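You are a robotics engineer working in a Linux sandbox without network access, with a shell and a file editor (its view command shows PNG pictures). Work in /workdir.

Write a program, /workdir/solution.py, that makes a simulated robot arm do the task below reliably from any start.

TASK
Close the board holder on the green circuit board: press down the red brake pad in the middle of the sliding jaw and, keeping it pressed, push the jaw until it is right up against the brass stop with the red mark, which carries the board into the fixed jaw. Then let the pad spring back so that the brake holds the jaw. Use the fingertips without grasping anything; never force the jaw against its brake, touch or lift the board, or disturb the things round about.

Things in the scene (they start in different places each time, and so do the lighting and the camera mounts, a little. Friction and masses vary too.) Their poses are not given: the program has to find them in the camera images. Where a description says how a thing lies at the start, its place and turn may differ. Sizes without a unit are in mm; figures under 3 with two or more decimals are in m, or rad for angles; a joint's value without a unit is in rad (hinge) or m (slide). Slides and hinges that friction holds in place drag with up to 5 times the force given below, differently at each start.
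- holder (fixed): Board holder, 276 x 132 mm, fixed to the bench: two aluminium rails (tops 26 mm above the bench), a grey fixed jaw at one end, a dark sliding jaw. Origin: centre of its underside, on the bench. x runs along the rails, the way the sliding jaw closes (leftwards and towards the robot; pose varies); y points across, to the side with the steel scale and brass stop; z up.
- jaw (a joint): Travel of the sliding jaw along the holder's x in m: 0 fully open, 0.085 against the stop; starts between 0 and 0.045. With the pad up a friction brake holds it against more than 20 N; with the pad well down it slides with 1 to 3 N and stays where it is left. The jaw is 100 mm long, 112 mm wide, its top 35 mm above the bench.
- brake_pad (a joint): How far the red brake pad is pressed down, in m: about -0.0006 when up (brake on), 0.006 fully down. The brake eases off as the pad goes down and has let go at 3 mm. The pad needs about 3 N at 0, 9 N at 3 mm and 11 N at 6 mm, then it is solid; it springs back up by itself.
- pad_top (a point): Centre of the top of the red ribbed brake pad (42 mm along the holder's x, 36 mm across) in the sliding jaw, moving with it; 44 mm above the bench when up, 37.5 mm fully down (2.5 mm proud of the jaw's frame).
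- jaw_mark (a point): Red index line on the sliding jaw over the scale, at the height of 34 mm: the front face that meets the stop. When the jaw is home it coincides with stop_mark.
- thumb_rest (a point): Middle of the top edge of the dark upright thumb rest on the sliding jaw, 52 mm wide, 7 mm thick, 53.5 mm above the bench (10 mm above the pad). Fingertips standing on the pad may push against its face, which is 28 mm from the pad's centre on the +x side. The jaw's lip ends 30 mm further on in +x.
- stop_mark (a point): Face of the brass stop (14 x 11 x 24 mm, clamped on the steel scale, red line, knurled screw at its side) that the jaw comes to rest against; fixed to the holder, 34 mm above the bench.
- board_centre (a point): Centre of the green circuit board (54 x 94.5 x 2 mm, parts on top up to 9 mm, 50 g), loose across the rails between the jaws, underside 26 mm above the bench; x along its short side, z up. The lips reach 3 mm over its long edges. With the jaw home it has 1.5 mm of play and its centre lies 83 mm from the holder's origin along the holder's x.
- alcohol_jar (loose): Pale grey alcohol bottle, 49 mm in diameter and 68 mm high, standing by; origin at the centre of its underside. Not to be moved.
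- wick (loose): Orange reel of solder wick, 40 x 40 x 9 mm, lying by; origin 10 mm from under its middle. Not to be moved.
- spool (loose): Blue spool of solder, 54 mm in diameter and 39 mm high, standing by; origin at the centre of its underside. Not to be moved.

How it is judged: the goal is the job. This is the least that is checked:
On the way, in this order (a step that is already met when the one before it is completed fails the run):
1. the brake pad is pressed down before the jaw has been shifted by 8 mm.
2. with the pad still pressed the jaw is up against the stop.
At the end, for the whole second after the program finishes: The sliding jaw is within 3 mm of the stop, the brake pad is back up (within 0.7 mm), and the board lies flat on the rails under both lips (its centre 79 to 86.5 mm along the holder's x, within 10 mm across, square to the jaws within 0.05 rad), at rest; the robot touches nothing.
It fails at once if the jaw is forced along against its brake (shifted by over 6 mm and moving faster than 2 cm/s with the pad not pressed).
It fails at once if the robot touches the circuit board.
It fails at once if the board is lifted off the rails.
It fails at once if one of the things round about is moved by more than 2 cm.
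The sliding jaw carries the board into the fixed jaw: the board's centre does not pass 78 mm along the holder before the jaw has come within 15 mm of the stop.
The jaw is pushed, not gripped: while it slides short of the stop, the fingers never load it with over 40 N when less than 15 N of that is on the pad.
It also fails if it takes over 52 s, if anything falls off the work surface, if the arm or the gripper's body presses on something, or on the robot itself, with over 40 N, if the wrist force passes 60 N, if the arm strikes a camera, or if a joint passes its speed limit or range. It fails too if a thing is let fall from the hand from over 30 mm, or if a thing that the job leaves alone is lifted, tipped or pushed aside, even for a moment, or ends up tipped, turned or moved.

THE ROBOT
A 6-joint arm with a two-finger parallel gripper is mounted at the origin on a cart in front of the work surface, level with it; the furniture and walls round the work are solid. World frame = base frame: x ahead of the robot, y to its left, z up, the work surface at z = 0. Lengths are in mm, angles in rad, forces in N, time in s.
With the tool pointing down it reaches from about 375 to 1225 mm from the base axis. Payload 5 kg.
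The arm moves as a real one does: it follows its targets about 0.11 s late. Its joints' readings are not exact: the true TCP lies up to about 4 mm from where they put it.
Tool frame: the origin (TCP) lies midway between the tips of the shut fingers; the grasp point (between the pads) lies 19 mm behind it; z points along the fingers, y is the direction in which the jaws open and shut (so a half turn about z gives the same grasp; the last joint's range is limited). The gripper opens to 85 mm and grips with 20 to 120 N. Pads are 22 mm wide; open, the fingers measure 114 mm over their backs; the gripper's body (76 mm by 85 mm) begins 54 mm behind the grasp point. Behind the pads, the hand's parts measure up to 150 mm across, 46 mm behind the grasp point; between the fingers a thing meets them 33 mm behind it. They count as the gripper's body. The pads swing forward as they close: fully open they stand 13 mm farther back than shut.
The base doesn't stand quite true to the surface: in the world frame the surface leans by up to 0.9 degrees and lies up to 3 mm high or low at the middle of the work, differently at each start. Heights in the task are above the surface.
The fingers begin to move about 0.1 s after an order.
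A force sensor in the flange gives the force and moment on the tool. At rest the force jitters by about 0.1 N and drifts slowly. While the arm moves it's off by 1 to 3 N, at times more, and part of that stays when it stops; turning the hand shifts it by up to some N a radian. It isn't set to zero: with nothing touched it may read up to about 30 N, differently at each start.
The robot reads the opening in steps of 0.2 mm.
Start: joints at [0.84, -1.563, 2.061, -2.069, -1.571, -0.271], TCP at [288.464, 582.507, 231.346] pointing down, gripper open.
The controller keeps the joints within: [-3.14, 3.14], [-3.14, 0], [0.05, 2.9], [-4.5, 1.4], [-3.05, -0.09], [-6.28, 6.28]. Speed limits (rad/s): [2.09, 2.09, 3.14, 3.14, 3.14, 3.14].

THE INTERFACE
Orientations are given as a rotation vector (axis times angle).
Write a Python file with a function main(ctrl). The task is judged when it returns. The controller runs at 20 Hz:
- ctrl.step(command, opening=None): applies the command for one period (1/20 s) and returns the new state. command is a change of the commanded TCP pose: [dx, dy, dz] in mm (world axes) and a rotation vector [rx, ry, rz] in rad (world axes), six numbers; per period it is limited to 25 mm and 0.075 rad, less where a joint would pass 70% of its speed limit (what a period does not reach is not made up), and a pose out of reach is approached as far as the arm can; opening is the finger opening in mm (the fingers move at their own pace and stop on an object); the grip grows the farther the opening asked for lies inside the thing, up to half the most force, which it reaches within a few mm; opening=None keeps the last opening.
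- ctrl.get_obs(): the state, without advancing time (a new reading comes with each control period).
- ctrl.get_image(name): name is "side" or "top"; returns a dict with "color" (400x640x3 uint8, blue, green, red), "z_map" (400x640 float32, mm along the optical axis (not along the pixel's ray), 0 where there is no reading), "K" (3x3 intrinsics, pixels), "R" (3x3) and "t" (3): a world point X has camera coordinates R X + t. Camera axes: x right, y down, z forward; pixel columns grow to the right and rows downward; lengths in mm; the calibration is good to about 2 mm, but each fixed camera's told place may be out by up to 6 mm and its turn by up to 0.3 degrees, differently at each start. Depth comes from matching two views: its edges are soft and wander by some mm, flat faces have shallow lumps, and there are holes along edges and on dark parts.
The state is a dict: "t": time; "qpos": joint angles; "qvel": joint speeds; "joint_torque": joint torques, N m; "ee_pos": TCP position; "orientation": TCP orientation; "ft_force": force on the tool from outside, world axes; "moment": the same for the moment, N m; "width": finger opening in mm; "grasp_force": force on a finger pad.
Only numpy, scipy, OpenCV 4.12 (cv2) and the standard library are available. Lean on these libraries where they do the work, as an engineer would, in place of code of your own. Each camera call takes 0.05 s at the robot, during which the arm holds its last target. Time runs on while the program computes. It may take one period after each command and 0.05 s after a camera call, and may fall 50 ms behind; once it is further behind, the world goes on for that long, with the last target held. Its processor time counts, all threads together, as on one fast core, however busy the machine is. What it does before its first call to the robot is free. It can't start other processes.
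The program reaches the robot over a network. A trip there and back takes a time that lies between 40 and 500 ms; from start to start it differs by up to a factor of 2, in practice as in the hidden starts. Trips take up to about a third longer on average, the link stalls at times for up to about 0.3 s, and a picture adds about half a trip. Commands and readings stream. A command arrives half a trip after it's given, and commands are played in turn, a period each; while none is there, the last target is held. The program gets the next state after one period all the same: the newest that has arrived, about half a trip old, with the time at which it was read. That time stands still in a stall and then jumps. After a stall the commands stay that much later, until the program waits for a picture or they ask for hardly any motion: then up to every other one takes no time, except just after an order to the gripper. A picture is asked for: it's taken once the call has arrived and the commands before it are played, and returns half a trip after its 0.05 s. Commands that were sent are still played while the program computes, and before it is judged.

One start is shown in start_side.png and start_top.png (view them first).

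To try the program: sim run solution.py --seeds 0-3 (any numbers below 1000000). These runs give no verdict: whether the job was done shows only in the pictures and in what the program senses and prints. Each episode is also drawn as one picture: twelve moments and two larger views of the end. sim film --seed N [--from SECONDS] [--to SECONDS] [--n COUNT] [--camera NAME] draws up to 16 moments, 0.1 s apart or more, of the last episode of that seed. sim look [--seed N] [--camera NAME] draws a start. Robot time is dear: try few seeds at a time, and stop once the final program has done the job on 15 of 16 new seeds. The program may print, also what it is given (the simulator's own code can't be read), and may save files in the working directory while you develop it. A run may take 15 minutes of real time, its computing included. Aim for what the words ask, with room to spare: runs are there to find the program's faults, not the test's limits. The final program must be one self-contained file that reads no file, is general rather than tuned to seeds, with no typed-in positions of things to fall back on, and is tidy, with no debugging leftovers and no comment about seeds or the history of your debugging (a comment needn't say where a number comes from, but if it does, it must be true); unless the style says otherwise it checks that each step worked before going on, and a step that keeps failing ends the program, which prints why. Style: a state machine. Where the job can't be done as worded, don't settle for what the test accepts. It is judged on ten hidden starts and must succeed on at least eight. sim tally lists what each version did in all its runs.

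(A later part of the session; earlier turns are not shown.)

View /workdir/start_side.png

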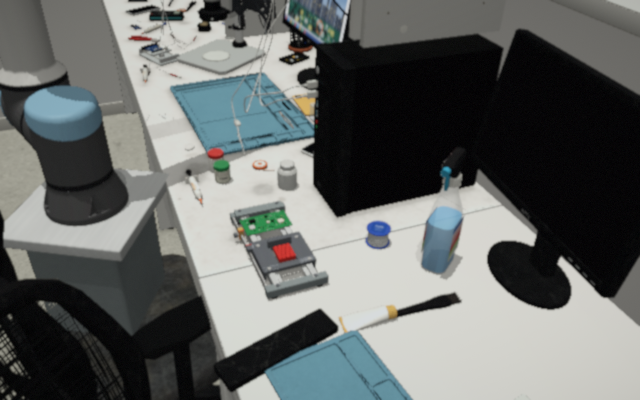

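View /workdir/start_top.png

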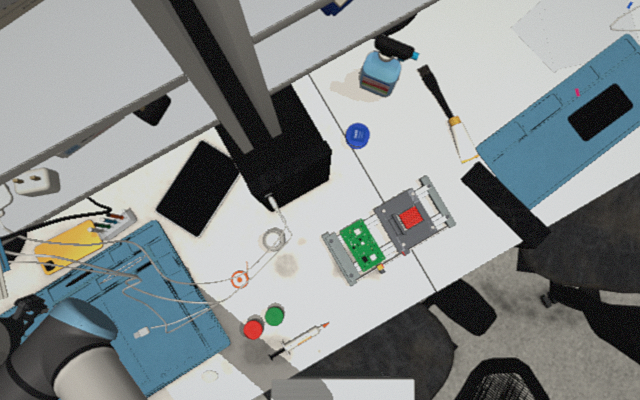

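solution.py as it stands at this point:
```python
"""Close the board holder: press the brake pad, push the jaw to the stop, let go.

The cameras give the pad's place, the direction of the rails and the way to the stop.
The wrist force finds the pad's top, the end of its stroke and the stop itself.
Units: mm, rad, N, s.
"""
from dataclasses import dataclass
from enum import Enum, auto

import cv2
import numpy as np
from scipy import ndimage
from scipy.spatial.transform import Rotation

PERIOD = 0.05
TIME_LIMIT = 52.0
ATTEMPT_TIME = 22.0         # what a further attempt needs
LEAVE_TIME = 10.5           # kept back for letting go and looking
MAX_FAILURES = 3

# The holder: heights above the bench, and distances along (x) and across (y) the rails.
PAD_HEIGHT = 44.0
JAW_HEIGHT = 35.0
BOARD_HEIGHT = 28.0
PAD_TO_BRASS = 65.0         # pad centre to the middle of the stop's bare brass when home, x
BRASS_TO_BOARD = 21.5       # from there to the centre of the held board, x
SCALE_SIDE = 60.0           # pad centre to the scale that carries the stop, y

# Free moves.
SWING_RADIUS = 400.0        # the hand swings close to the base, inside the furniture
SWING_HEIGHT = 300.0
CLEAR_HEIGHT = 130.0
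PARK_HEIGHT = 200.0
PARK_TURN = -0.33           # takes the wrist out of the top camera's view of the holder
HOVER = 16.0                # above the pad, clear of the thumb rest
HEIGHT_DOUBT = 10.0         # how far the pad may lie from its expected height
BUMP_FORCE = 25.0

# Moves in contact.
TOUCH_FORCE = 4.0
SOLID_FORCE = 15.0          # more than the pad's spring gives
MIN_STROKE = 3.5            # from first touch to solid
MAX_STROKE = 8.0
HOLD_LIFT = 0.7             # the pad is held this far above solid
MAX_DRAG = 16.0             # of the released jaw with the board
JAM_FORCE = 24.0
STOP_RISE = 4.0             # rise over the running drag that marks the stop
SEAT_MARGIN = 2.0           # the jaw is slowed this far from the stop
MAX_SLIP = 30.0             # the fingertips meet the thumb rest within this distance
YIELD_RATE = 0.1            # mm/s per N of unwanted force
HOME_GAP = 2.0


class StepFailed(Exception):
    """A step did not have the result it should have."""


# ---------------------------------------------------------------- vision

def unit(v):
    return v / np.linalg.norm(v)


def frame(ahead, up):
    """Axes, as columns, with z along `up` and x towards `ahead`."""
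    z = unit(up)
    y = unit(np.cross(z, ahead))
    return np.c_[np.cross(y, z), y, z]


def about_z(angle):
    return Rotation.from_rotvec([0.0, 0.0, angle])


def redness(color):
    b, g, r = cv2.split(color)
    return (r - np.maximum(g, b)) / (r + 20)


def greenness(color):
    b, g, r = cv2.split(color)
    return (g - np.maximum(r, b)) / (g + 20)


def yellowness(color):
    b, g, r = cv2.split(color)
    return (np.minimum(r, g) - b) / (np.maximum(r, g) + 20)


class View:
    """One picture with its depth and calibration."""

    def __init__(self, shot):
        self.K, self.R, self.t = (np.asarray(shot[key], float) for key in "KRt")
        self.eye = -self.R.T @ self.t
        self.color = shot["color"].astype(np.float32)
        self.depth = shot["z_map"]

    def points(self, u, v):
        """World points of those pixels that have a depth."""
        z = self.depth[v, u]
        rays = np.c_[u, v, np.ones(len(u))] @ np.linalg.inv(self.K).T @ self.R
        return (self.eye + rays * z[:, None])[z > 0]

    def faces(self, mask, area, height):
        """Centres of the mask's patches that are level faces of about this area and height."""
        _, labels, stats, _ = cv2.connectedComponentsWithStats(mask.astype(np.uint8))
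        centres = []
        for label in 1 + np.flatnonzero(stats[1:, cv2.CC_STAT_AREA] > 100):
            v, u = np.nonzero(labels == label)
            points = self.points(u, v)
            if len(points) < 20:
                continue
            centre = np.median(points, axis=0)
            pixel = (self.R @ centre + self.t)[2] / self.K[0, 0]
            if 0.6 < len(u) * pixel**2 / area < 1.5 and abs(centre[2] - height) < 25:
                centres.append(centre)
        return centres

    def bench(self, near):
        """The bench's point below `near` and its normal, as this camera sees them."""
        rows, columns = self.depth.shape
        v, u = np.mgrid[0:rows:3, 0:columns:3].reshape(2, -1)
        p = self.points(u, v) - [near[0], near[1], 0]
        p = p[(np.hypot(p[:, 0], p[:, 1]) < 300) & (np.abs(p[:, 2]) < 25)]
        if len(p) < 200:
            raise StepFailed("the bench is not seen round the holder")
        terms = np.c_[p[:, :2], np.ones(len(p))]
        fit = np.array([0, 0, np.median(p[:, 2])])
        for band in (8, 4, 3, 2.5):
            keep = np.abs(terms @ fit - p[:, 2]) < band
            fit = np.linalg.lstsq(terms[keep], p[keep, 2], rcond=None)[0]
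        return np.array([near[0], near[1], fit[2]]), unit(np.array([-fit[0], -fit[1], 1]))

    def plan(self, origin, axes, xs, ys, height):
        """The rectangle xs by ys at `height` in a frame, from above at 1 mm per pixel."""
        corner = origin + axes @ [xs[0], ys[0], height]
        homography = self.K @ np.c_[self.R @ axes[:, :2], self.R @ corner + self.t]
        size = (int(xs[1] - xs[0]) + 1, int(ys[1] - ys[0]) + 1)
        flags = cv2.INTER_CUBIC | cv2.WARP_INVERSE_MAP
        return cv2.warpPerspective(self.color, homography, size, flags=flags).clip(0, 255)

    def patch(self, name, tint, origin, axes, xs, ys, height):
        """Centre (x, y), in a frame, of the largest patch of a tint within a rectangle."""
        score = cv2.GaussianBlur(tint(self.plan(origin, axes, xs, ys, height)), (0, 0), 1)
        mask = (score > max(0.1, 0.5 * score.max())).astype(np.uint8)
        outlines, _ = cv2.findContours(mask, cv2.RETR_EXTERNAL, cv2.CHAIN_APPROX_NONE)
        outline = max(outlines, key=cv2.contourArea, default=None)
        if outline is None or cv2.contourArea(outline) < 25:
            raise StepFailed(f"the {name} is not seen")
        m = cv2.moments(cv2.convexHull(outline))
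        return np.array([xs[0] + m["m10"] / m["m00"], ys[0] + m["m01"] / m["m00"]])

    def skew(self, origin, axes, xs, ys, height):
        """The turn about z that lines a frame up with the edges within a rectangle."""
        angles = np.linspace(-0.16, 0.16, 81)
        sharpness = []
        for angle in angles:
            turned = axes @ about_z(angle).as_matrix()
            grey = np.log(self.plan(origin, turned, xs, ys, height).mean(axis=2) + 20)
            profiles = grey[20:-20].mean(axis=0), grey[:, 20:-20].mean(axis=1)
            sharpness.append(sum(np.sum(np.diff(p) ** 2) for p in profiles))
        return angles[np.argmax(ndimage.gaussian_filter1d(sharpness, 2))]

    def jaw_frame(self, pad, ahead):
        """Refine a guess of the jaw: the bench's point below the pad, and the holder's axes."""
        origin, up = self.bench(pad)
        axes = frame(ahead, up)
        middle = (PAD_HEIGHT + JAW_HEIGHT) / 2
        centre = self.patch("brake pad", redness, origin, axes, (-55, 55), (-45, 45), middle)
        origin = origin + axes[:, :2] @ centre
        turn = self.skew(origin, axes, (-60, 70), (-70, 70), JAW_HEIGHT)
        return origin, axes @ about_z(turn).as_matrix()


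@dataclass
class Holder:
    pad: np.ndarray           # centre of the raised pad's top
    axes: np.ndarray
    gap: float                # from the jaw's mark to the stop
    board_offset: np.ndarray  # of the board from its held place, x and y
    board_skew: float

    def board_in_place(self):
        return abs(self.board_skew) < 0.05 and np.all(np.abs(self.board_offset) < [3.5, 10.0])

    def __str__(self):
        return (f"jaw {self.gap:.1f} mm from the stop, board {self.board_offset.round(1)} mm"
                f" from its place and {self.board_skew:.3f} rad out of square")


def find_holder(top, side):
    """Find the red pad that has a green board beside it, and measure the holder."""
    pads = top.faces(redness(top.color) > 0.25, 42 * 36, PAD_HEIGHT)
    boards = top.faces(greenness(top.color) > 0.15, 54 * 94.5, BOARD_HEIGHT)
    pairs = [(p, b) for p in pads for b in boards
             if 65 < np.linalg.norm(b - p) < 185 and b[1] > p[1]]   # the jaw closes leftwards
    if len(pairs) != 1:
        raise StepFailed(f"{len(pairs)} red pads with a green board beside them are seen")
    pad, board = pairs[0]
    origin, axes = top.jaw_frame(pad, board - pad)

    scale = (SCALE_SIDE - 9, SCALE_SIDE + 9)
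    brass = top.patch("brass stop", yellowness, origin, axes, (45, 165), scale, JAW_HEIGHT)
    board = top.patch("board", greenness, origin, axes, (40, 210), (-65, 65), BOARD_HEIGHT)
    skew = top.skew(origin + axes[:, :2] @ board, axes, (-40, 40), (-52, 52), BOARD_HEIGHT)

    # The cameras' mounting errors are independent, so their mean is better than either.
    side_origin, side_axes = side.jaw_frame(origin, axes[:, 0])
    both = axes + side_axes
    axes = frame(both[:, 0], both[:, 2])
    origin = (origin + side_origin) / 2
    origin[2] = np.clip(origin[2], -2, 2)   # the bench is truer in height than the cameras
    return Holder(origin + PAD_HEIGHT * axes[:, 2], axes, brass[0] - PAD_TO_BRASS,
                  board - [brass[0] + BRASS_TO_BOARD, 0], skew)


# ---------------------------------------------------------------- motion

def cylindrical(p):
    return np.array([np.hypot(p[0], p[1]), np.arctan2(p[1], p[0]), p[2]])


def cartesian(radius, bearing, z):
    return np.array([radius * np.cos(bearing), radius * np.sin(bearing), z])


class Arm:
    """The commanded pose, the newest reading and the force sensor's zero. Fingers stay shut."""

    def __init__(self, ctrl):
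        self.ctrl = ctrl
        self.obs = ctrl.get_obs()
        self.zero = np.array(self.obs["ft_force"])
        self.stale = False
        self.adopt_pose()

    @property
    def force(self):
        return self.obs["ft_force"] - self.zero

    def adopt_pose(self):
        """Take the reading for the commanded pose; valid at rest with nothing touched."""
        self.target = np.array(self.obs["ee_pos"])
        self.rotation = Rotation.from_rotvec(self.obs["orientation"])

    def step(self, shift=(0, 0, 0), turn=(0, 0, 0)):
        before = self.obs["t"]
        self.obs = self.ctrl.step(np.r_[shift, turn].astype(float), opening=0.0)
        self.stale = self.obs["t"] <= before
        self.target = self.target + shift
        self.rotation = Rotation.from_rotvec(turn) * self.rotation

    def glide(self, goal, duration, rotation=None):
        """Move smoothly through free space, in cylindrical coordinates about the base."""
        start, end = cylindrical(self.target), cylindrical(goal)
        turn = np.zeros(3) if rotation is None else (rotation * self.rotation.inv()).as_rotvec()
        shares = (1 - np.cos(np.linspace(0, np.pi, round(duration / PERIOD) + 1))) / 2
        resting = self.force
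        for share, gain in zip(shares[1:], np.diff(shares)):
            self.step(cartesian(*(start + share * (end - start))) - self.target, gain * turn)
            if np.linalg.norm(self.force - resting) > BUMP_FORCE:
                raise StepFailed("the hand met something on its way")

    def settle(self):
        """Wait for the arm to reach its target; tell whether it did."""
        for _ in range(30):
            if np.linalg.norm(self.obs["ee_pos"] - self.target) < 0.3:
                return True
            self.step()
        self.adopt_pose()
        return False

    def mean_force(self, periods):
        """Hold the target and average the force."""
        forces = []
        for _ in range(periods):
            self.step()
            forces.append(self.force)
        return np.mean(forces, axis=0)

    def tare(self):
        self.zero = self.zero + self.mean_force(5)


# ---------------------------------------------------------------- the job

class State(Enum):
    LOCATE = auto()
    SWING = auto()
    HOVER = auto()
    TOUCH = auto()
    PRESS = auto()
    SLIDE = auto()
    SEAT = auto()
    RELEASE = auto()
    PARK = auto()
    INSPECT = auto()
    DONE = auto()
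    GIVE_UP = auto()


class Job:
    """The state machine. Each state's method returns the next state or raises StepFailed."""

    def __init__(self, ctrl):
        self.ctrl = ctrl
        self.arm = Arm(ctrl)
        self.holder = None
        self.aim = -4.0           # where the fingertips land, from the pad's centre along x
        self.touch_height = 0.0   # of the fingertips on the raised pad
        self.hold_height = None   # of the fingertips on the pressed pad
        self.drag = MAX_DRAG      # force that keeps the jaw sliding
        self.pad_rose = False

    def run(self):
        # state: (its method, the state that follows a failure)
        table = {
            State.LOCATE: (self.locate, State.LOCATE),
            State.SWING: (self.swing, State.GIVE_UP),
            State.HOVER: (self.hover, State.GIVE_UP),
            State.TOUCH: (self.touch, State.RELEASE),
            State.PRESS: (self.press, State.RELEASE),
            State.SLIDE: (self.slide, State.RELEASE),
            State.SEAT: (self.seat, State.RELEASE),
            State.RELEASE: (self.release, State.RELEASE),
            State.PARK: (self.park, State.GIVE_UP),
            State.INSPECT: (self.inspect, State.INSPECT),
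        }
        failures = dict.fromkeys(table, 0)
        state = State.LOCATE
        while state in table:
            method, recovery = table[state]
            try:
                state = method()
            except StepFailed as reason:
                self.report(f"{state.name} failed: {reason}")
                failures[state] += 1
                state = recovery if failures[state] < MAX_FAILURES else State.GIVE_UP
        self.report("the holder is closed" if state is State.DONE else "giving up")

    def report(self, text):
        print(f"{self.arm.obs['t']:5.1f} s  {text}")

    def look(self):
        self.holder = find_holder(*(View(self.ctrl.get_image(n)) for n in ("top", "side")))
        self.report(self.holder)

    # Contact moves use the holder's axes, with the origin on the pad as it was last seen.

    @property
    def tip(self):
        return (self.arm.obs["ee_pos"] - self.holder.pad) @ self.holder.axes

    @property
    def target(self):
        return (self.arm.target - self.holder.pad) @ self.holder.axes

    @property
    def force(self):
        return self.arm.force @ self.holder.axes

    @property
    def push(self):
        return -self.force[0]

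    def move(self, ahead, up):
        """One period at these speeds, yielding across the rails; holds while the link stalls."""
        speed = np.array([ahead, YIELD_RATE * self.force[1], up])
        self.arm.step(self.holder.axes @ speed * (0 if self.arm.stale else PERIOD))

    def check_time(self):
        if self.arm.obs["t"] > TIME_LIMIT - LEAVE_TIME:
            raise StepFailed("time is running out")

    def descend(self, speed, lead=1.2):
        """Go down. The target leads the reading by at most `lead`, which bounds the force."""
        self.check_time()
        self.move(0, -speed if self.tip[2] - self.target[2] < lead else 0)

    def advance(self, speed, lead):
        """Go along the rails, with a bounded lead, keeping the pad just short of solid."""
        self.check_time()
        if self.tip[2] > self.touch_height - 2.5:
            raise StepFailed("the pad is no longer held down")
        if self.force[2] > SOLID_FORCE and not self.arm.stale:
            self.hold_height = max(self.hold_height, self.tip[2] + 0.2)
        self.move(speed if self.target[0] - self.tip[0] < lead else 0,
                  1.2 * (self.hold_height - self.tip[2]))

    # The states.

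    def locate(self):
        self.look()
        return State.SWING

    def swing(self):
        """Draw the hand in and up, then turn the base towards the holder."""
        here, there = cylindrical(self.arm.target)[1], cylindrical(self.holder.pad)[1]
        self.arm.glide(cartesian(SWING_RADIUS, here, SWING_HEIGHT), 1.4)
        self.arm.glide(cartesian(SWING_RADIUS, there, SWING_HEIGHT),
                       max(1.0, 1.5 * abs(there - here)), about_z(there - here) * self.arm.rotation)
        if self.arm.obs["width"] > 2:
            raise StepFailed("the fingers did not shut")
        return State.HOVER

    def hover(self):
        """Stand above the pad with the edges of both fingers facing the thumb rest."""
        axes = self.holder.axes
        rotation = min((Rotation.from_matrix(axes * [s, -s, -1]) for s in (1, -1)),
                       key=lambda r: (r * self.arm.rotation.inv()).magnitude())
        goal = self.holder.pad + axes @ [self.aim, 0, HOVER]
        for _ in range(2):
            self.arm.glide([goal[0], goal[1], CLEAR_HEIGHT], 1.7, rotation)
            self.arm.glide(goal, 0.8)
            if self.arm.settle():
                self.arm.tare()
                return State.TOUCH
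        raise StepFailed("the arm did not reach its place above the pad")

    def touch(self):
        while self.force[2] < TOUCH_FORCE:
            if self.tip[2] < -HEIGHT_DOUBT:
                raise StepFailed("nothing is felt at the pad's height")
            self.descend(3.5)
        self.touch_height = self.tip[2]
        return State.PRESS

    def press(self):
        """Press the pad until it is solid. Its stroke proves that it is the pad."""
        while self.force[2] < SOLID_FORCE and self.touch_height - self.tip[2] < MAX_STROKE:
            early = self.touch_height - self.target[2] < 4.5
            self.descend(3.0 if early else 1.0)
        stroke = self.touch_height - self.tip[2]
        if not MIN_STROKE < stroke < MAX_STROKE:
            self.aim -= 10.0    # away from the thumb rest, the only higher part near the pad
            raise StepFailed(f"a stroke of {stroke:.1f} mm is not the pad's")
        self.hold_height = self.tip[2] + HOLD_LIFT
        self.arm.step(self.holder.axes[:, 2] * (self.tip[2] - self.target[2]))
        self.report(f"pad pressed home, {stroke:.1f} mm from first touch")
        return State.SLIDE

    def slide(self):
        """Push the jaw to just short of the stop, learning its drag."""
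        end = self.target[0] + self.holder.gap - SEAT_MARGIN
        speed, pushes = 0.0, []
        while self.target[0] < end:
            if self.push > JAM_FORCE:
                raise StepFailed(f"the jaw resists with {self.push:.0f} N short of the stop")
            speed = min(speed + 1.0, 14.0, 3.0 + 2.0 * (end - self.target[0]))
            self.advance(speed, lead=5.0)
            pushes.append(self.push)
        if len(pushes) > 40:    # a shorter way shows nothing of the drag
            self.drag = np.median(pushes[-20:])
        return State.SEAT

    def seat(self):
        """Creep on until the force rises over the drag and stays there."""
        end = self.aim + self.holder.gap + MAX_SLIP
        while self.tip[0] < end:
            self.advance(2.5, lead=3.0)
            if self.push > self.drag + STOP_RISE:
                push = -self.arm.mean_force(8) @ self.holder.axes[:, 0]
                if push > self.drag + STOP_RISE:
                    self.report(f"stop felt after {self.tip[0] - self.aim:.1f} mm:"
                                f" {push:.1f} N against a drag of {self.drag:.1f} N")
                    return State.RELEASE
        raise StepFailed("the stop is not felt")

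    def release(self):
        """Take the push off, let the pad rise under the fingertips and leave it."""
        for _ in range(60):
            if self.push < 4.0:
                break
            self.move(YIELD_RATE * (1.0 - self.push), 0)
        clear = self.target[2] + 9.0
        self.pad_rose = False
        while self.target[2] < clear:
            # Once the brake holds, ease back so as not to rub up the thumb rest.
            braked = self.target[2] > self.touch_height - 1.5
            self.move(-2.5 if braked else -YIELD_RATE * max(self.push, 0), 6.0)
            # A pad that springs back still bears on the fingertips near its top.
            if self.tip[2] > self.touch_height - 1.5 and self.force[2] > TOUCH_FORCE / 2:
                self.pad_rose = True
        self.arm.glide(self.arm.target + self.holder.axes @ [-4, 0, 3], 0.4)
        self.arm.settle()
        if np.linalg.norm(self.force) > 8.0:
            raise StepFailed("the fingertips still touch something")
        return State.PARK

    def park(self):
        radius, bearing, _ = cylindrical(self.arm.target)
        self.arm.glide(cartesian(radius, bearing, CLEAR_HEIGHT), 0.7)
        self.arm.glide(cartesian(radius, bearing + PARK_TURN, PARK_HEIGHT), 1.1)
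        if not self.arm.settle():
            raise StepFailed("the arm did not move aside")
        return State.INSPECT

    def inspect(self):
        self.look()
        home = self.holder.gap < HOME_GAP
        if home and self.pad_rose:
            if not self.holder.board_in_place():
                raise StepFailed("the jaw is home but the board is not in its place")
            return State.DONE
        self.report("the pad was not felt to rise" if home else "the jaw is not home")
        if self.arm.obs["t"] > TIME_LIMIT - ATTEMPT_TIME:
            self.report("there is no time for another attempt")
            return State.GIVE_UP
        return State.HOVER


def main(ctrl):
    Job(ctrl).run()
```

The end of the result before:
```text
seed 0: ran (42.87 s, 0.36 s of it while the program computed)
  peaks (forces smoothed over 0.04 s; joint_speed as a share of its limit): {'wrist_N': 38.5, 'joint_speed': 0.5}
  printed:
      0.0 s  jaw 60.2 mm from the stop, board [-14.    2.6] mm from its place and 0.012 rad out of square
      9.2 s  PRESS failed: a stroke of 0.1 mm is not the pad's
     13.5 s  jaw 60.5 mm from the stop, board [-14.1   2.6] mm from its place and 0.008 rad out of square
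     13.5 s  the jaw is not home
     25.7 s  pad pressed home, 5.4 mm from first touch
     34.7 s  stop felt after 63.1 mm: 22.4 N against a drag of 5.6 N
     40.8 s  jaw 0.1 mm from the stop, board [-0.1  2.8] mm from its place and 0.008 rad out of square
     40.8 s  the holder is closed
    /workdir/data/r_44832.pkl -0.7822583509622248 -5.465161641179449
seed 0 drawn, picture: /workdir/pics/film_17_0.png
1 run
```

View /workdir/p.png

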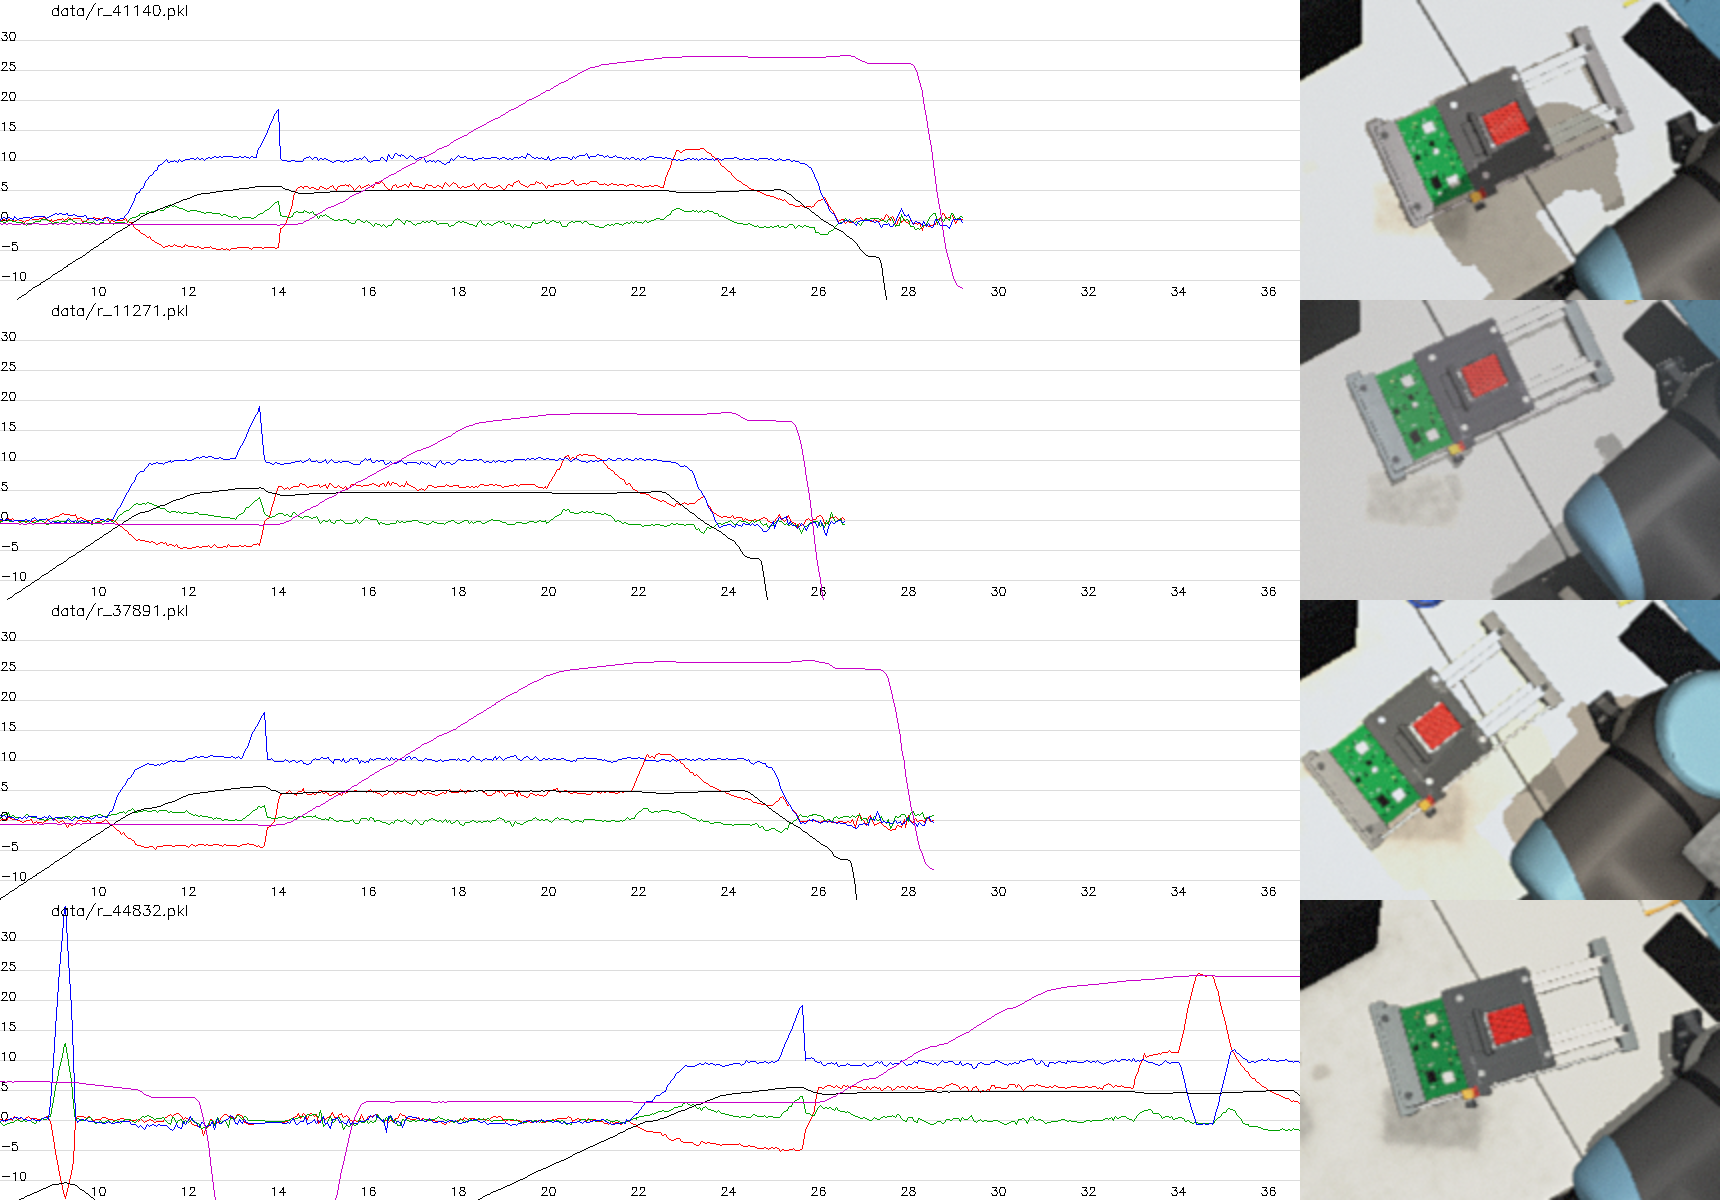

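```bash
cd /workdir; python3 - <<'E'
s=open('solution.py').read()
def r(a,b):
    global s
    assert s.count(a)==1,a
    s=s.replace(a,b)
r("[self.aim, 0, HOVER]","[self.aim, 0, self.standoff]")
r("        self.touch_height = 0.0 ","        self.standoff = HOVER     # height from which they feel for the pad\n        self.touch_height = 0.0 ")
r("        self.hold_height = self.tip[2] + HOLD_LIFT\n","        self.standoff = self.touch_height + 4.0\n        self.hold_height = self.tip[2] + HOLD_LIFT\n")
open('solution.py','w').write(s)
E
sed 's/^HOME_GAP = 2.0/HOME_GAP = -5.0/' solution.py > retry.py; sim run retry.py --seeds 9; sed -n '14,55p;275,470p' solution.py
```

```text
seed 9: ran (47.3 s, 0.35 s of it while the program computed)
  peaks (forces smoothed over 0.04 s; joint_speed as a share of its limit): {'wrist_N': 18.37, 'joint_speed': 0.5}
  printed:
      0.0 s  jaw 84.3 mm from the stop, board [-15.6   2.5] mm from its place and 0.028 rad out of square
     14.3 s  pad pressed home, 5.5 mm from first touch
     23.5 s  stop felt after 84.4 mm: 11.4 N against a drag of 4.3 N
     29.7 s  jaw 0.3 mm from the stop, board [-0.2  2.1] mm from its place and 0.000 rad out of square
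     29.7 s  the jaw is not home
     37.8 s  pad pressed home, 5.4 mm from first touch
     39.3 s  stop felt after 0.7 mm: 10.2 N against a drag of 4.3 N
     45.4 s  jaw 0.5 mm from the stop, board [-0.3  2. ] mm from its place and -0.004 rad out of square
     45.4 s  the jaw is not home
     45.4 s  there is no time for another attempt
     45.4 s  giving up
seed 9 drawn, picture: /workdir/pics/film_18_9.png
1 run

PERIOD = 0.05
TIME_LIMIT = 52.0
ATTEMPT_TIME = 22.0         # what a further attempt needs
LEAVE_TIME = 10.5           # kept back for letting go and looking
MAX_FAILURES = 3

# The holder: heights above the bench, and distances along (x) and across (y) the rails.
PAD_HEIGHT = 44.0
JAW_HEIGHT = 35.0
BOARD_HEIGHT = 28.0
PAD_TO_BRASS = 65.0         # pad centre to the middle of the stop's bare brass when home, x
BRASS_TO_BOARD = 21.5       # from there to the centre of the held board, x
SCALE_SIDE = 60.0           # pad centre to the scale that carries the stop, y

# Free moves.
SWING_RADIUS = 400.0        # the hand swings close to the base, inside the furniture
SWING_HEIGHT = 300.0
CLEAR_HEIGHT = 130.0
PARK_HEIGHT = 200.0
PARK_TURN = -0.33           # takes the wrist out of the top camera's view of the holder
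HOVER = 16.0                # above the pad, clear of the thumb rest
HEIGHT_DOUBT = 10.0         # how far the pad may lie from its expected height
BUMP_FORCE = 25.0

# Moves in contact.
TOUCH_FORCE = 4.0
SOLID_FORCE = 15.0          # more than the pad's spring gives
MIN_STROKE = 3.5            # from first touch to solid
MAX_STROKE = 8.0
HOLD_LIFT = 0.7             # the pad is held this far above solid
MAX_DRAG = 16.0             # of the released jaw with the board
JAM_FORCE = 24.0
STOP_RISE = 4.0             # rise over the running drag that marks the stop
SEAT_MARGIN = 2.0           # the jaw is slowed this far from the stop
MAX_SLIP = 30.0             # the fingertips meet the thumb rest within this distance
YIELD_RATE = 0.1            # mm/s per N of unwanted force
HOME_GAP = 2.0


class StepFailed(Exception):
    """A step did not have the result it should have."""
        """Hold the target and average the force."""
        forces = []
        for _ in range(periods):
            self.step()
            forces.append(self.force)
        return np.mean(forces, axis=0)

    def tare(self):
        self.zero = self.zero + self.mean_force(5)


# ---------------------------------------------------------------- the job

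class State(Enum):
    LOCATE = auto()
    SWING = auto()
    HOVER = auto()
    TOUCH = auto()
    PRESS = auto()
    SLIDE = auto()
    SEAT = auto()
    RELEASE = auto()
    PARK = auto()
    INSPECT = auto()
    DONE = auto()
    GIVE_UP = auto()


class Job:
    """The state machine. Each state's method returns the next state or raises StepFailed."""

    def __init__(self, ctrl):
        self.ctrl = ctrl
        self.arm = Arm(ctrl)
        self.holder = None
        self.aim = -4.0           # where the fingertips land, from the pad's centre along x
        self.standoff = HOVER     # height from which they feel for the pad
        self.touch_height = 0.0   # of the fingertips on the raised pad
        self.hold_height = None   # of the fingertips on the pressed pad
        self.drag = MAX_DRAG      # force that keeps the jaw sliding
        self.pad_rose = False

    def run(self):
        # state: (its method, the state that follows a failure)
        table = {
            State.LOCATE: (self.locate, State.LOCATE),
            State.SWING: (self.swing, State.GIVE_UP),
            State.HOVER: (self.hover, State.GIVE_UP),
            State.TOUCH: (self.touch, State.RELEASE),
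            State.PRESS: (self.press, State.RELEASE),
            State.SLIDE: (self.slide, State.RELEASE),
            State.SEAT: (self.seat, State.RELEASE),
            State.RELEASE: (self.release, State.RELEASE),
            State.PARK: (self.park, State.GIVE_UP),
            State.INSPECT: (self.inspect, State.INSPECT),
        }
        failures = dict.fromkeys(table, 0)
        state = State.LOCATE
        while state in table:
            method, recovery = table[state]
            try:
                state = method()
            except StepFailed as reason:
                self.report(f"{state.name} failed: {reason}")
                failures[state] += 1
                state = recovery if failures[state] < MAX_FAILURES else State.GIVE_UP
        self.report("the holder is closed" if state is State.DONE else "giving up")

    def report(self, text):
        print(f"{self.arm.obs['t']:5.1f} s  {text}")

    def look(self):
        self.holder = find_holder(*(View(self.ctrl.get_image(n)) for n in ("top", "side")))
        self.report(self.holder)

    # Contact moves use the holder's axes, with the origin on the pad as it was last seen.

    @property
    def tip(self):
        return (self.arm.obs["ee_pos"] - self.holder.pad) @ self.holder.axes

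    @property
    def target(self):
        return (self.arm.target - self.holder.pad) @ self.holder.axes

    @property
    def force(self):
        return self.arm.force @ self.holder.axes

    @property
    def push(self):
        return -self.force[0]

    def move(self, ahead, up):
        """One period at these speeds, yielding across the rails; holds while the link stalls."""
        speed = np.array([ahead, YIELD_RATE * self.force[1], up])
        self.arm.step(self.holder.axes @ speed * (0 if self.arm.stale else PERIOD))

    def check_time(self):
        if self.arm.obs["t"] > TIME_LIMIT - LEAVE_TIME:
            raise StepFailed("time is running out")

    def descend(self, speed, lead=1.2):
        """Go down. The target leads the reading by at most `lead`, which bounds the force."""
        self.check_time()
        self.move(0, -speed if self.tip[2] - self.target[2] < lead else 0)

    def advance(self, speed, lead):
        """Go along the rails, with a bounded lead, keeping the pad just short of solid."""
        self.check_time()
        if self.tip[2] > self.touch_height - 2.5:
            raise StepFailed("the pad is no longer held down")
        if self.force[2] > SOLID_FORCE and not self.arm.stale:
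            self.hold_height = max(self.hold_height, self.tip[2] + 0.2)
        self.move(speed if self.target[0] - self.tip[0] < lead else 0,
                  1.2 * (self.hold_height - self.tip[2]))

    # The states.

    def locate(self):
        self.look()
        return State.SWING

    def swing(self):
        """Draw the hand in and up, then turn the base towards the holder."""
        here, there = cylindrical(self.arm.target)[1], cylindrical(self.holder.pad)[1]
        self.arm.glide(cartesian(SWING_RADIUS, here, SWING_HEIGHT), 1.4)
        self.arm.glide(cartesian(SWING_RADIUS, there, SWING_HEIGHT),
                       max(1.0, 1.5 * abs(there - here)), about_z(there - here) * self.arm.rotation)
        if self.arm.obs["width"] > 2:
            raise StepFailed("the fingers did not shut")
        return State.HOVER

    def hover(self):
        """Stand above the pad with the edges of both fingers facing the thumb rest."""
        axes = self.holder.axes
        rotation = min((Rotation.from_matrix(axes * [s, -s, -1]) for s in (1, -1)),
                       key=lambda r: (r * self.arm.rotation.inv()).magnitude())
        goal = self.holder.pad + axes @ [self.aim, 0, self.standoff]
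        for _ in range(2):
            self.arm.glide([goal[0], goal[1], CLEAR_HEIGHT], 1.7, rotation)
            self.arm.glide(goal, 0.8)
            if self.arm.settle():
                self.arm.tare()
                return State.TOUCH
        raise StepFailed("the arm did not reach its place above the pad")

    def touch(self):
        while self.force[2] < TOUCH_FORCE:
            if self.tip[2] < -HEIGHT_DOUBT:
                raise StepFailed("nothing is felt at the pad's height")
            self.descend(3.5)
        self.touch_height = self.tip[2]
        return State.PRESS

    def press(self):
        """Press the pad until it is solid. Its stroke proves that it is the pad."""
        while self.force[2] < SOLID_FORCE and self.touch_height - self.tip[2] < MAX_STROKE:
            early = self.touch_height - self.target[2] < 4.5
            self.descend(3.0 if early else 1.0)
        stroke = self.touch_height - self.tip[2]
        if not MIN_STROKE < stroke < MAX_STROKE:
            self.aim -= 10.0    # away from the thumb rest, the only higher part near the pad
            raise StepFailed(f"a stroke of {stroke:.1f} mm is not the pad's")
        self.standoff = self.touch_height + 4.0
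        self.hold_height = self.tip[2] + HOLD_LIFT
        self.arm.step(self.holder.axes[:, 2] * (self.tip[2] - self.target[2]))
        self.report(f"pad pressed home, {stroke:.1f} mm from first touch")
        return State.SLIDE

    def slide(self):
        """Push the jaw to just short of the stop, learning its drag."""
        end = self.target[0] + self.holder.gap - SEAT_MARGIN
        speed, pushes = 0.0, []
        while self.target[0] < end:
            if self.push > JAM_FORCE:
                raise StepFailed(f"the jaw resists with {self.push:.0f} N short of the stop")
            speed = min(speed + 1.0, 14.0, 3.0 + 2.0 * (end - self.target[0]))
            self.advance(speed, lead=5.0)
            pushes.append(self.push)
        if len(pushes) > 40:    # a shorter way shows nothing of the drag
            self.drag = np.median(pushes[-20:])
        return State.SEAT

    def seat(self):
        """Creep on until the force rises over the drag and stays there."""
        end = self.aim + self.holder.gap + MAX_SLIP
        while self.tip[0] < end:
            self.advance(2.5, lead=3.0)
            if self.push > self.drag + STOP_RISE:
                push = -self.arm.mean_force(8) @ self.holder.axes[:, 0]
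                if push > self.drag + STOP_RISE:
                    self.report(f"stop felt after {self.tip[0] - self.aim:.1f} mm:"
                                f" {push:.1f} N against a drag of {self.drag:.1f} N")
                    return State.RELEASE
        raise StepFailed("the stop is not felt")
```

```bash
cd /workdir; sim run solution.py --seeds 100-107 | grep -v drawn
```

```text
seed 100: ran (28.87 s, 0.27 s of it while the program computed)
  peaks (forces smoothed over 0.04 s; joint_speed as a share of its limit): {'wrist_N': 18.36, 'joint_speed': 0.5}
  printed:
      0.0 s  jaw 53.5 mm from the stop, board [-10.6   1.2] mm from its place and 0.020 rad out of square
     14.5 s  pad pressed home, 5.3 mm from first touch
     21.2 s  stop felt after 55.0 mm: 10.6 N against a drag of 5.5 N
     27.0 s  jaw 0.1 mm from the stop, board [-0. -0.] mm from its place and 0.000 rad out of square
     27.0 s  the holder is closed
seed 101: ran (28.97 s, 0.26 s of it while the program computed)
  peaks (forces smoothed over 0.04 s; joint_speed as a share of its limit): {'wrist_N': 18.29, 'joint_speed': 0.5}
  printed:
      0.0 s  jaw 41.0 mm from the stop, board [-23.8   3.1] mm from its place and 0.004 rad out of square
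     15.1 s  pad pressed home, 5.2 mm from first touch
     21.0 s  stop felt after 42.0 mm: 9.4 N against a drag of 3.3 N
     26.9 s  jaw 0.2 mm from the stop, board [-0.1  2. ] mm from its place and 0.004 rad out of square
     26.9 s  the holder is closed
seed 102: ran (29.39 s, 0.26 s of it while the program computed)
  peaks (forces smoothed over 0.04 s; joint_speed as a share of its limit): {'wrist_N': 19.2, 'joint_speed': 0.5}
  printed:
      0.0 s  jaw 40.6 mm from the stop, board [-16.3   0.4] mm from its place and 0.000 rad out of square
     15.4 s  pad pressed home, 5.4 mm from first touch
     21.4 s  stop felt after 41.1 mm: 10.4 N against a drag of 3.9 N
     27.3 s  jaw 0.3 mm from the stop, board [-0.2 -0.3] mm from its place and 0.004 rad out of square
     27.3 s  the holder is closed
seed 103: ran (33.36 s, 0.26 s of it while the program computed)
  peaks (forces smoothed over 0.04 s; joint_speed as a share of its limit): {'wrist_N': 19.96, 'joint_speed': 0.5}
  printed:
      0.0 s  jaw 52.6 mm from the stop, board [-12.7  -2.4] mm from its place and 0.012 rad out of square
     16.9 s  pad pressed home, 5.2 mm from first touch
     25.1 s  stop felt after 54.5 mm: 10.9 N against a drag of 4.8 N
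     31.1 s  jaw -0.5 mm from the stop, board [ 0.4 -2. ] mm from its place and 0.008 rad out of square
     31.1 s  the holder is closed
seed 104: ran (30.39 s, 0.24 s of it while the program computed)
  peaks (forces smoothed over 0.04 s; joint_speed as a share of its limit): {'wrist_N': 19.77, 'joint_speed': 0.5}
  printed:
      0.0 s  jaw 56.3 mm from the stop, board [-22.6   1.6] mm from its place and -0.012 rad out of square
     15.1 s  pad pressed home, 5.2 mm from first touch
     22.4 s  stop felt after 56.7 mm: 10.4 N against a drag of 2.5 N
     28.2 s  jaw 0.6 mm from the stop, board [-0.1  1.5] mm from its place and 0.000 rad out of square
     28.2 s  the holder is closed
seed 105: ran (28.95 s, 0.24 s of it while the program computed)
  peaks (forces smoothed over 0.04 s; joint_speed as a share of its limit): {'wrist_N': 19.63, 'joint_speed': 0.49}
  printed:
      0.0 s  jaw 57.3 mm from the stop, board [-21.8  -1.2] mm from its place and 0.008 rad out of square
     13.9 s  pad pressed home, 5.3 mm from first touch
     20.9 s  stop felt after 58.4 mm: 11.3 N against a drag of 5.8 N
     27.0 s  jaw 0.1 mm from the stop, board [ 0.4 -1.2] mm from its place and 0.004 rad out of square
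     27.0 s  the holder is closed
seed 106: ran (32.3 s, 0.25 s of it while the program computed)
  peaks (forces smoothed over 0.04 s; joint_speed as a share of its limit): {'wrist_N': 18.86, 'joint_speed': 0.49}
  printed:
      0.0 s  jaw 71.2 mm from the stop, board [-10.4  -2.7] mm from its place and -0.024 rad out of square
     15.7 s  pad pressed home, 5.5 mm from first touch
     24.1 s  stop felt after 71.1 mm: 10.7 N against a drag of 2.7 N
     30.1 s  jaw 0.1 mm from the stop, board [ 0.1 -1.6] mm from its place and 0.008 rad out of square
     30.1 s  the holder is closed
seed 107: ran (31.45 s, 0.25 s of it while the program computed)
  peaks (forces smoothed over 0.04 s; joint_speed as a share of its limit): {'wrist_N': 19.05, 'joint_speed': 0.5}
  printed:
      0.0 s  jaw 76.7 mm from the stop, board [-19.4  -1.7] mm from its place and 0.032 rad out of square
     14.0 s  pad pressed home, 5.1 mm from first touch
     23.5 s  stop felt after 78.6 mm: 10.7 N against a drag of 6.0 N
     29.4 s  jaw -0.3 mm from the stop, board [ 0.8 -2.5] mm from its place and 0.008 rad out of square
     29.4 s  the holder is closed
8 run
```

```bash
cd /workdir; sim run solution.py --seeds 108-115 | grep -v -e drawn -e printed; sim tally; python3 - <<'E'
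import cv2,glob,numpy as np
T=[]
for s in range(100,116):
    im=cv2.imread(glob.glob(f'pics/film_*_{s}.png')[0])
    a=im[70:190,80:220];b=im[520:640,980:1120]
    t=cv2.resize(np.hstack([a,b]),None,fx=1.7,fy=1.7,interpolation=cv2.INTER_CUBIC);cv2.putText(t,str(s),(2,195),0,.6,(0,255,255),2);T.append(t)
cv2.imwrite('ends.png',np.vstack([np.hstack(T[i:i+4]) for i in range(0,16,4)]))
E
sim film --seed 107 --from 2 --to 28 --n 16 --camera side
```

View /workdir/ends.png

```text
seed 108: ran (30.17 s, 0.25 s of it while the program computed)
  peaks (forces smoothed over 0.04 s; joint_speed as a share of its limit): {'wrist_N': 18.94, 'joint_speed': 0.5}
      0.0 s  jaw 65.1 mm from the stop, board [-25.5  -2.6] mm from its place and 0.032 rad out of square
     15.0 s  pad pressed home, 5.3 mm from first touch
     22.4 s  stop felt after 65.9 mm: 10.3 N against a drag of 4.8 N
     28.2 s  jaw -0.0 mm from the stop, board [ 0.1 -2.4] mm from its place and 0.004 rad out of square
     28.2 s  the holder is closed
seed 109: ran (28.89 s, 0.28 s of it while the program computed)
  peaks (forces smoothed over 0.04 s; joint_speed as a share of its limit): {'wrist_N': 18.87, 'joint_speed': 0.5}
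      0.0 s  jaw 61.5 mm from the stop, board [-18.1  -1.6] mm from its place and 0.004 rad out of square
     14.1 s  pad pressed home, 5.2 mm from first touch
     21.0 s  stop felt after 61.4 mm: 10.6 N against a drag of 5.1 N
     26.9 s  jaw 0.7 mm from the stop, board [ 0.1 -1.4] mm from its place and 0.004 rad out of square
     26.9 s  the holder is closed
seed 110: ran (32.98 s, 0.28 s of it while the program computed)
  peaks (forces smoothed over 0.04 s; joint_speed as a share of its limit): {'wrist_N': 18.06, 'joint_speed': 0.49}
      0.0 s  jaw 80.0 mm from the stop, board [-25.7   2.6] mm from its place and 0.020 rad out of square
     15.5 s  pad pressed home, 5.4 mm from first touch
     24.8 s  stop felt after 81.4 mm: 11.7 N against a drag of 5.8 N
     31.0 s  jaw -0.8 mm from the stop, board [-0.4  2.8] mm from its place and 0.012 rad out of square
     31.0 s  the holder is closed
seed 111: ran (31.97 s, 0.26 s of it while the program computed)
  peaks (forces smoothed over 0.04 s; joint_speed as a share of its limit): {'wrist_N': 19.01, 'joint_speed': 0.5}
      0.0 s  jaw 73.9 mm from the stop, board [-14.5  -2.3] mm from its place and 0.036 rad out of square
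     14.6 s  pad pressed home, 5.5 mm from first touch
     23.8 s  stop felt after 75.1 mm: 11.1 N against a drag of 6.8 N
     29.9 s  jaw -0.1 mm from the stop, board [ 0.  -3.5] mm from its place and 0.000 rad out of square
     29.9 s  the holder is closed
seed 112: ran (30.83 s, 0.29 s of it while the program computed)
  peaks (forces smoothed over 0.04 s; joint_speed as a share of its limit): {'wrist_N': 18.04, 'joint_speed': 0.49}
      0.0 s  jaw 70.9 mm from the stop, board [-28.6   0.4] mm from its place and -0.012 rad out of square
     15.3 s  pad pressed home, 5.2 mm from first touch
     23.3 s  stop felt after 71.7 mm: 9.0 N against a drag of 2.0 N
     28.8 s  jaw 0.1 mm from the stop, board [-0.1 -0.2] mm from its place and 0.004 rad out of square
     28.8 s  the holder is closed
seed 113: ran (32.67 s, 0.22 s of it while the program computed)
  peaks (forces smoothed over 0.04 s; joint_speed as a share of its limit): {'wrist_N': 18.44, 'joint_speed': 0.5}
      0.0 s  jaw 83.0 mm from the stop, board [-20.9   2. ] mm from its place and -0.020 rad out of square
     14.8 s  pad pressed home, 5.3 mm from first touch
     24.4 s  stop felt after 83.8 mm: 11.9 N against a drag of 5.5 N
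     30.6 s  jaw 0.2 mm from the stop, board [0.3 3.5] mm from its place and 0.000 rad out of square
     30.6 s  the holder is closed
seed 114: ran (29.39 s, 0.22 s of it while the program computed)
  peaks (forces smoothed over 0.04 s; joint_speed as a share of its limit): {'wrist_N': 17.68, 'joint_speed': 0.49}
      0.0 s  jaw 44.1 mm from the stop, board [-17.6   0.6] mm from its place and 0.000 rad out of square
     15.2 s  pad pressed home, 5.4 mm from first touch
     21.3 s  stop felt after 45.4 mm: 10.4 N against a drag of 3.5 N
     27.5 s  jaw -0.3 mm from the stop, board [-0.1  1.4] mm from its place and 0.004 rad out of square
     27.5 s  the holder is closed
seed 115: ran (31.95 s, 0.23 s of it while the program computed)
  peaks (forces smoothed over 0.04 s; joint_speed as a share of its limit): {'wrist_N': 17.89, 'joint_speed': 0.5}
      0.0 s  jaw 75.0 mm from the stop, board [-29.8  -2.4] mm from its place and -0.004 rad out of square
     14.6 s  pad pressed home, 5.5 mm from first touch
     23.6 s  stop felt after 76.0 mm: 12.4 N against a drag of 5.7 N
     29.8 s  jaw -0.5 mm from the stop, board [ 0.4 -1.6] mm from its place and 0.000 rad out of square
     29.8 s  the holder is closed
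8 run
version 1, cap.py: 6 runs, on seeds 0-5; peak wrist force 0 N, highest fall 0 mm, largest shift of a thing to be left alone 0 mm
version 2, exp.py: 1 runs, on seeds 0; peak wrist force 44 N, highest fall 0 mm, largest shift of a thing to be left alone 0 mm
version 3, logged.py: 4 runs, on seeds 1-4; peak wrist force 27 N, highest fall 0 mm, largest shift of a thing to be left alone 0 mm
version 4, logged.py: 4 runs, on seeds 5-8; peak wrist force 20 N, highest fall 0 mm, largest shift of a thing to be left alone 0 mm
version 5, badaim.py: 1 runs, on seeds 0; peak wrist force 52 N, highest fall 0 mm, largest shift of a thing to be left alone 0 mm
version 6, badaim.py: 1 runs, on seeds 0; peak wrist force 38 N, highest fall 0 mm, largest shift of a thing to be left alone 0 mm
version 7, retry.py: 1 runs, on seeds 9; peak wrist force 18 N, highest fall 0 mm, largest shift of a thing to be left alone 0 mm
version 8, solution.py as it stands: 16 runs, on seeds 100-115; peak wrist force 20 N, highest fall 0 mm, largest shift of a thing to be left alone 0 mm
picture: /workdir/pics/part_0_107.png
```

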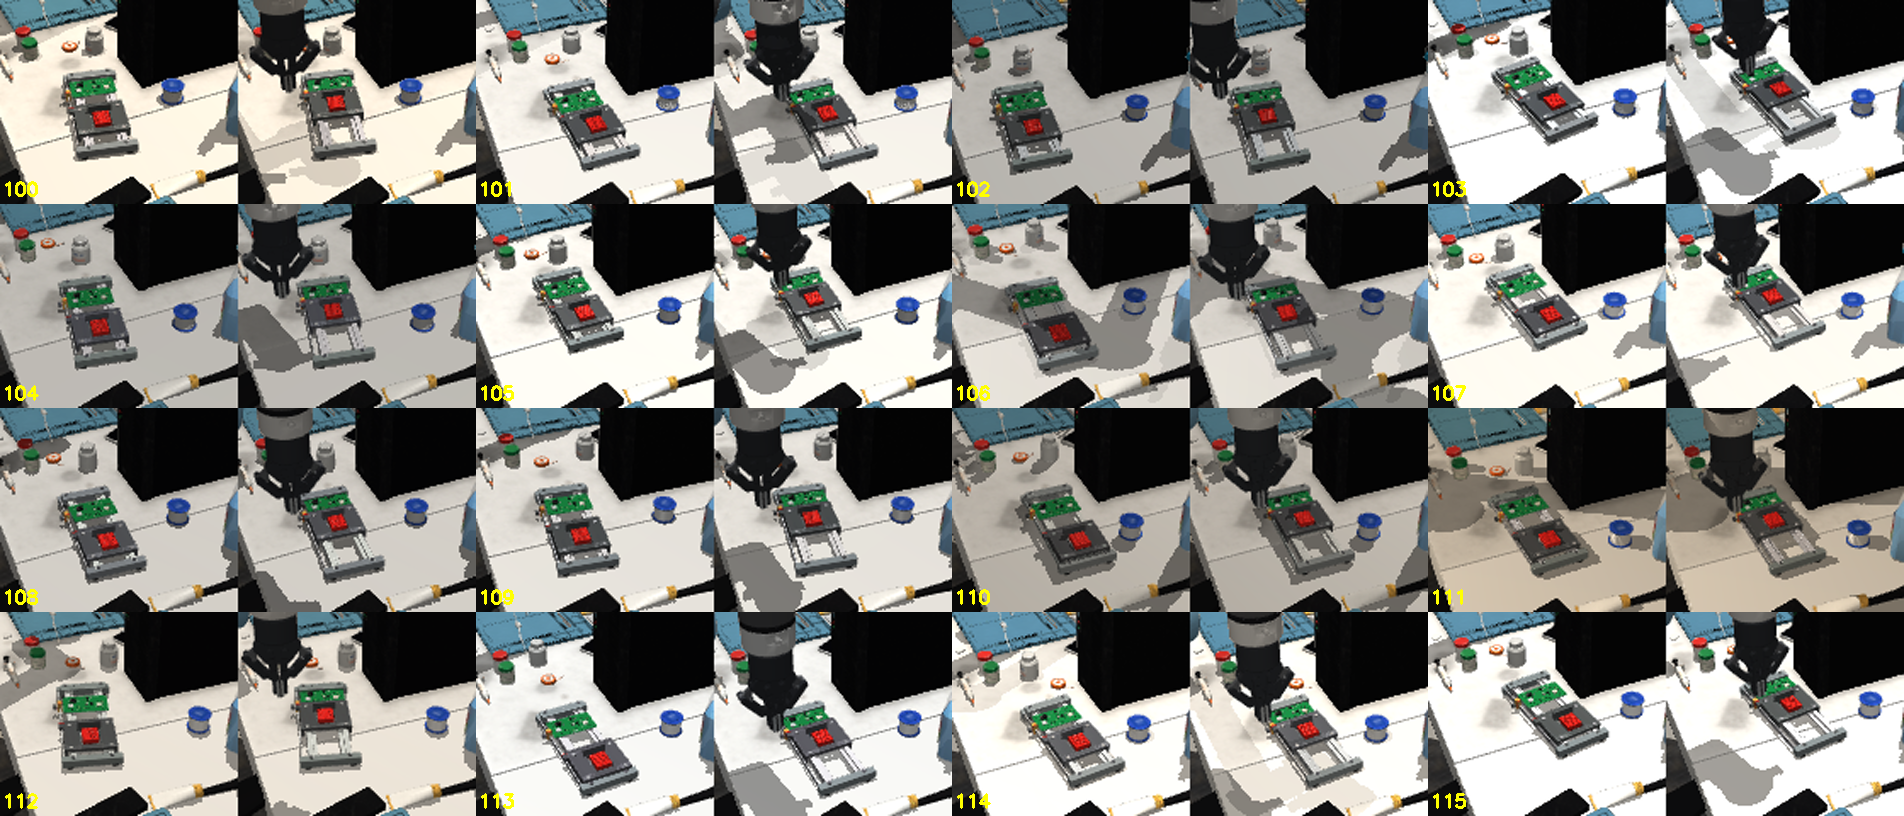

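View /workdir/pics/part_0_107.png

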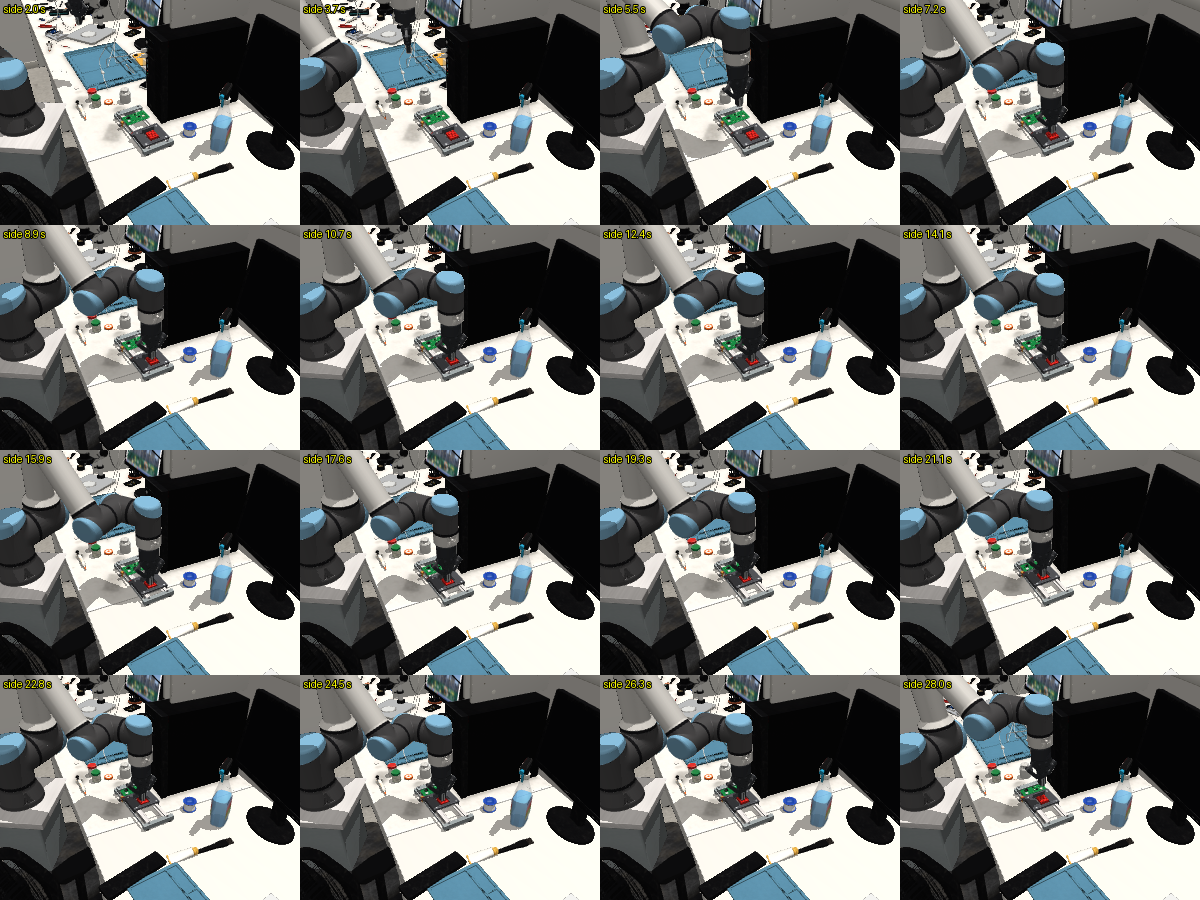

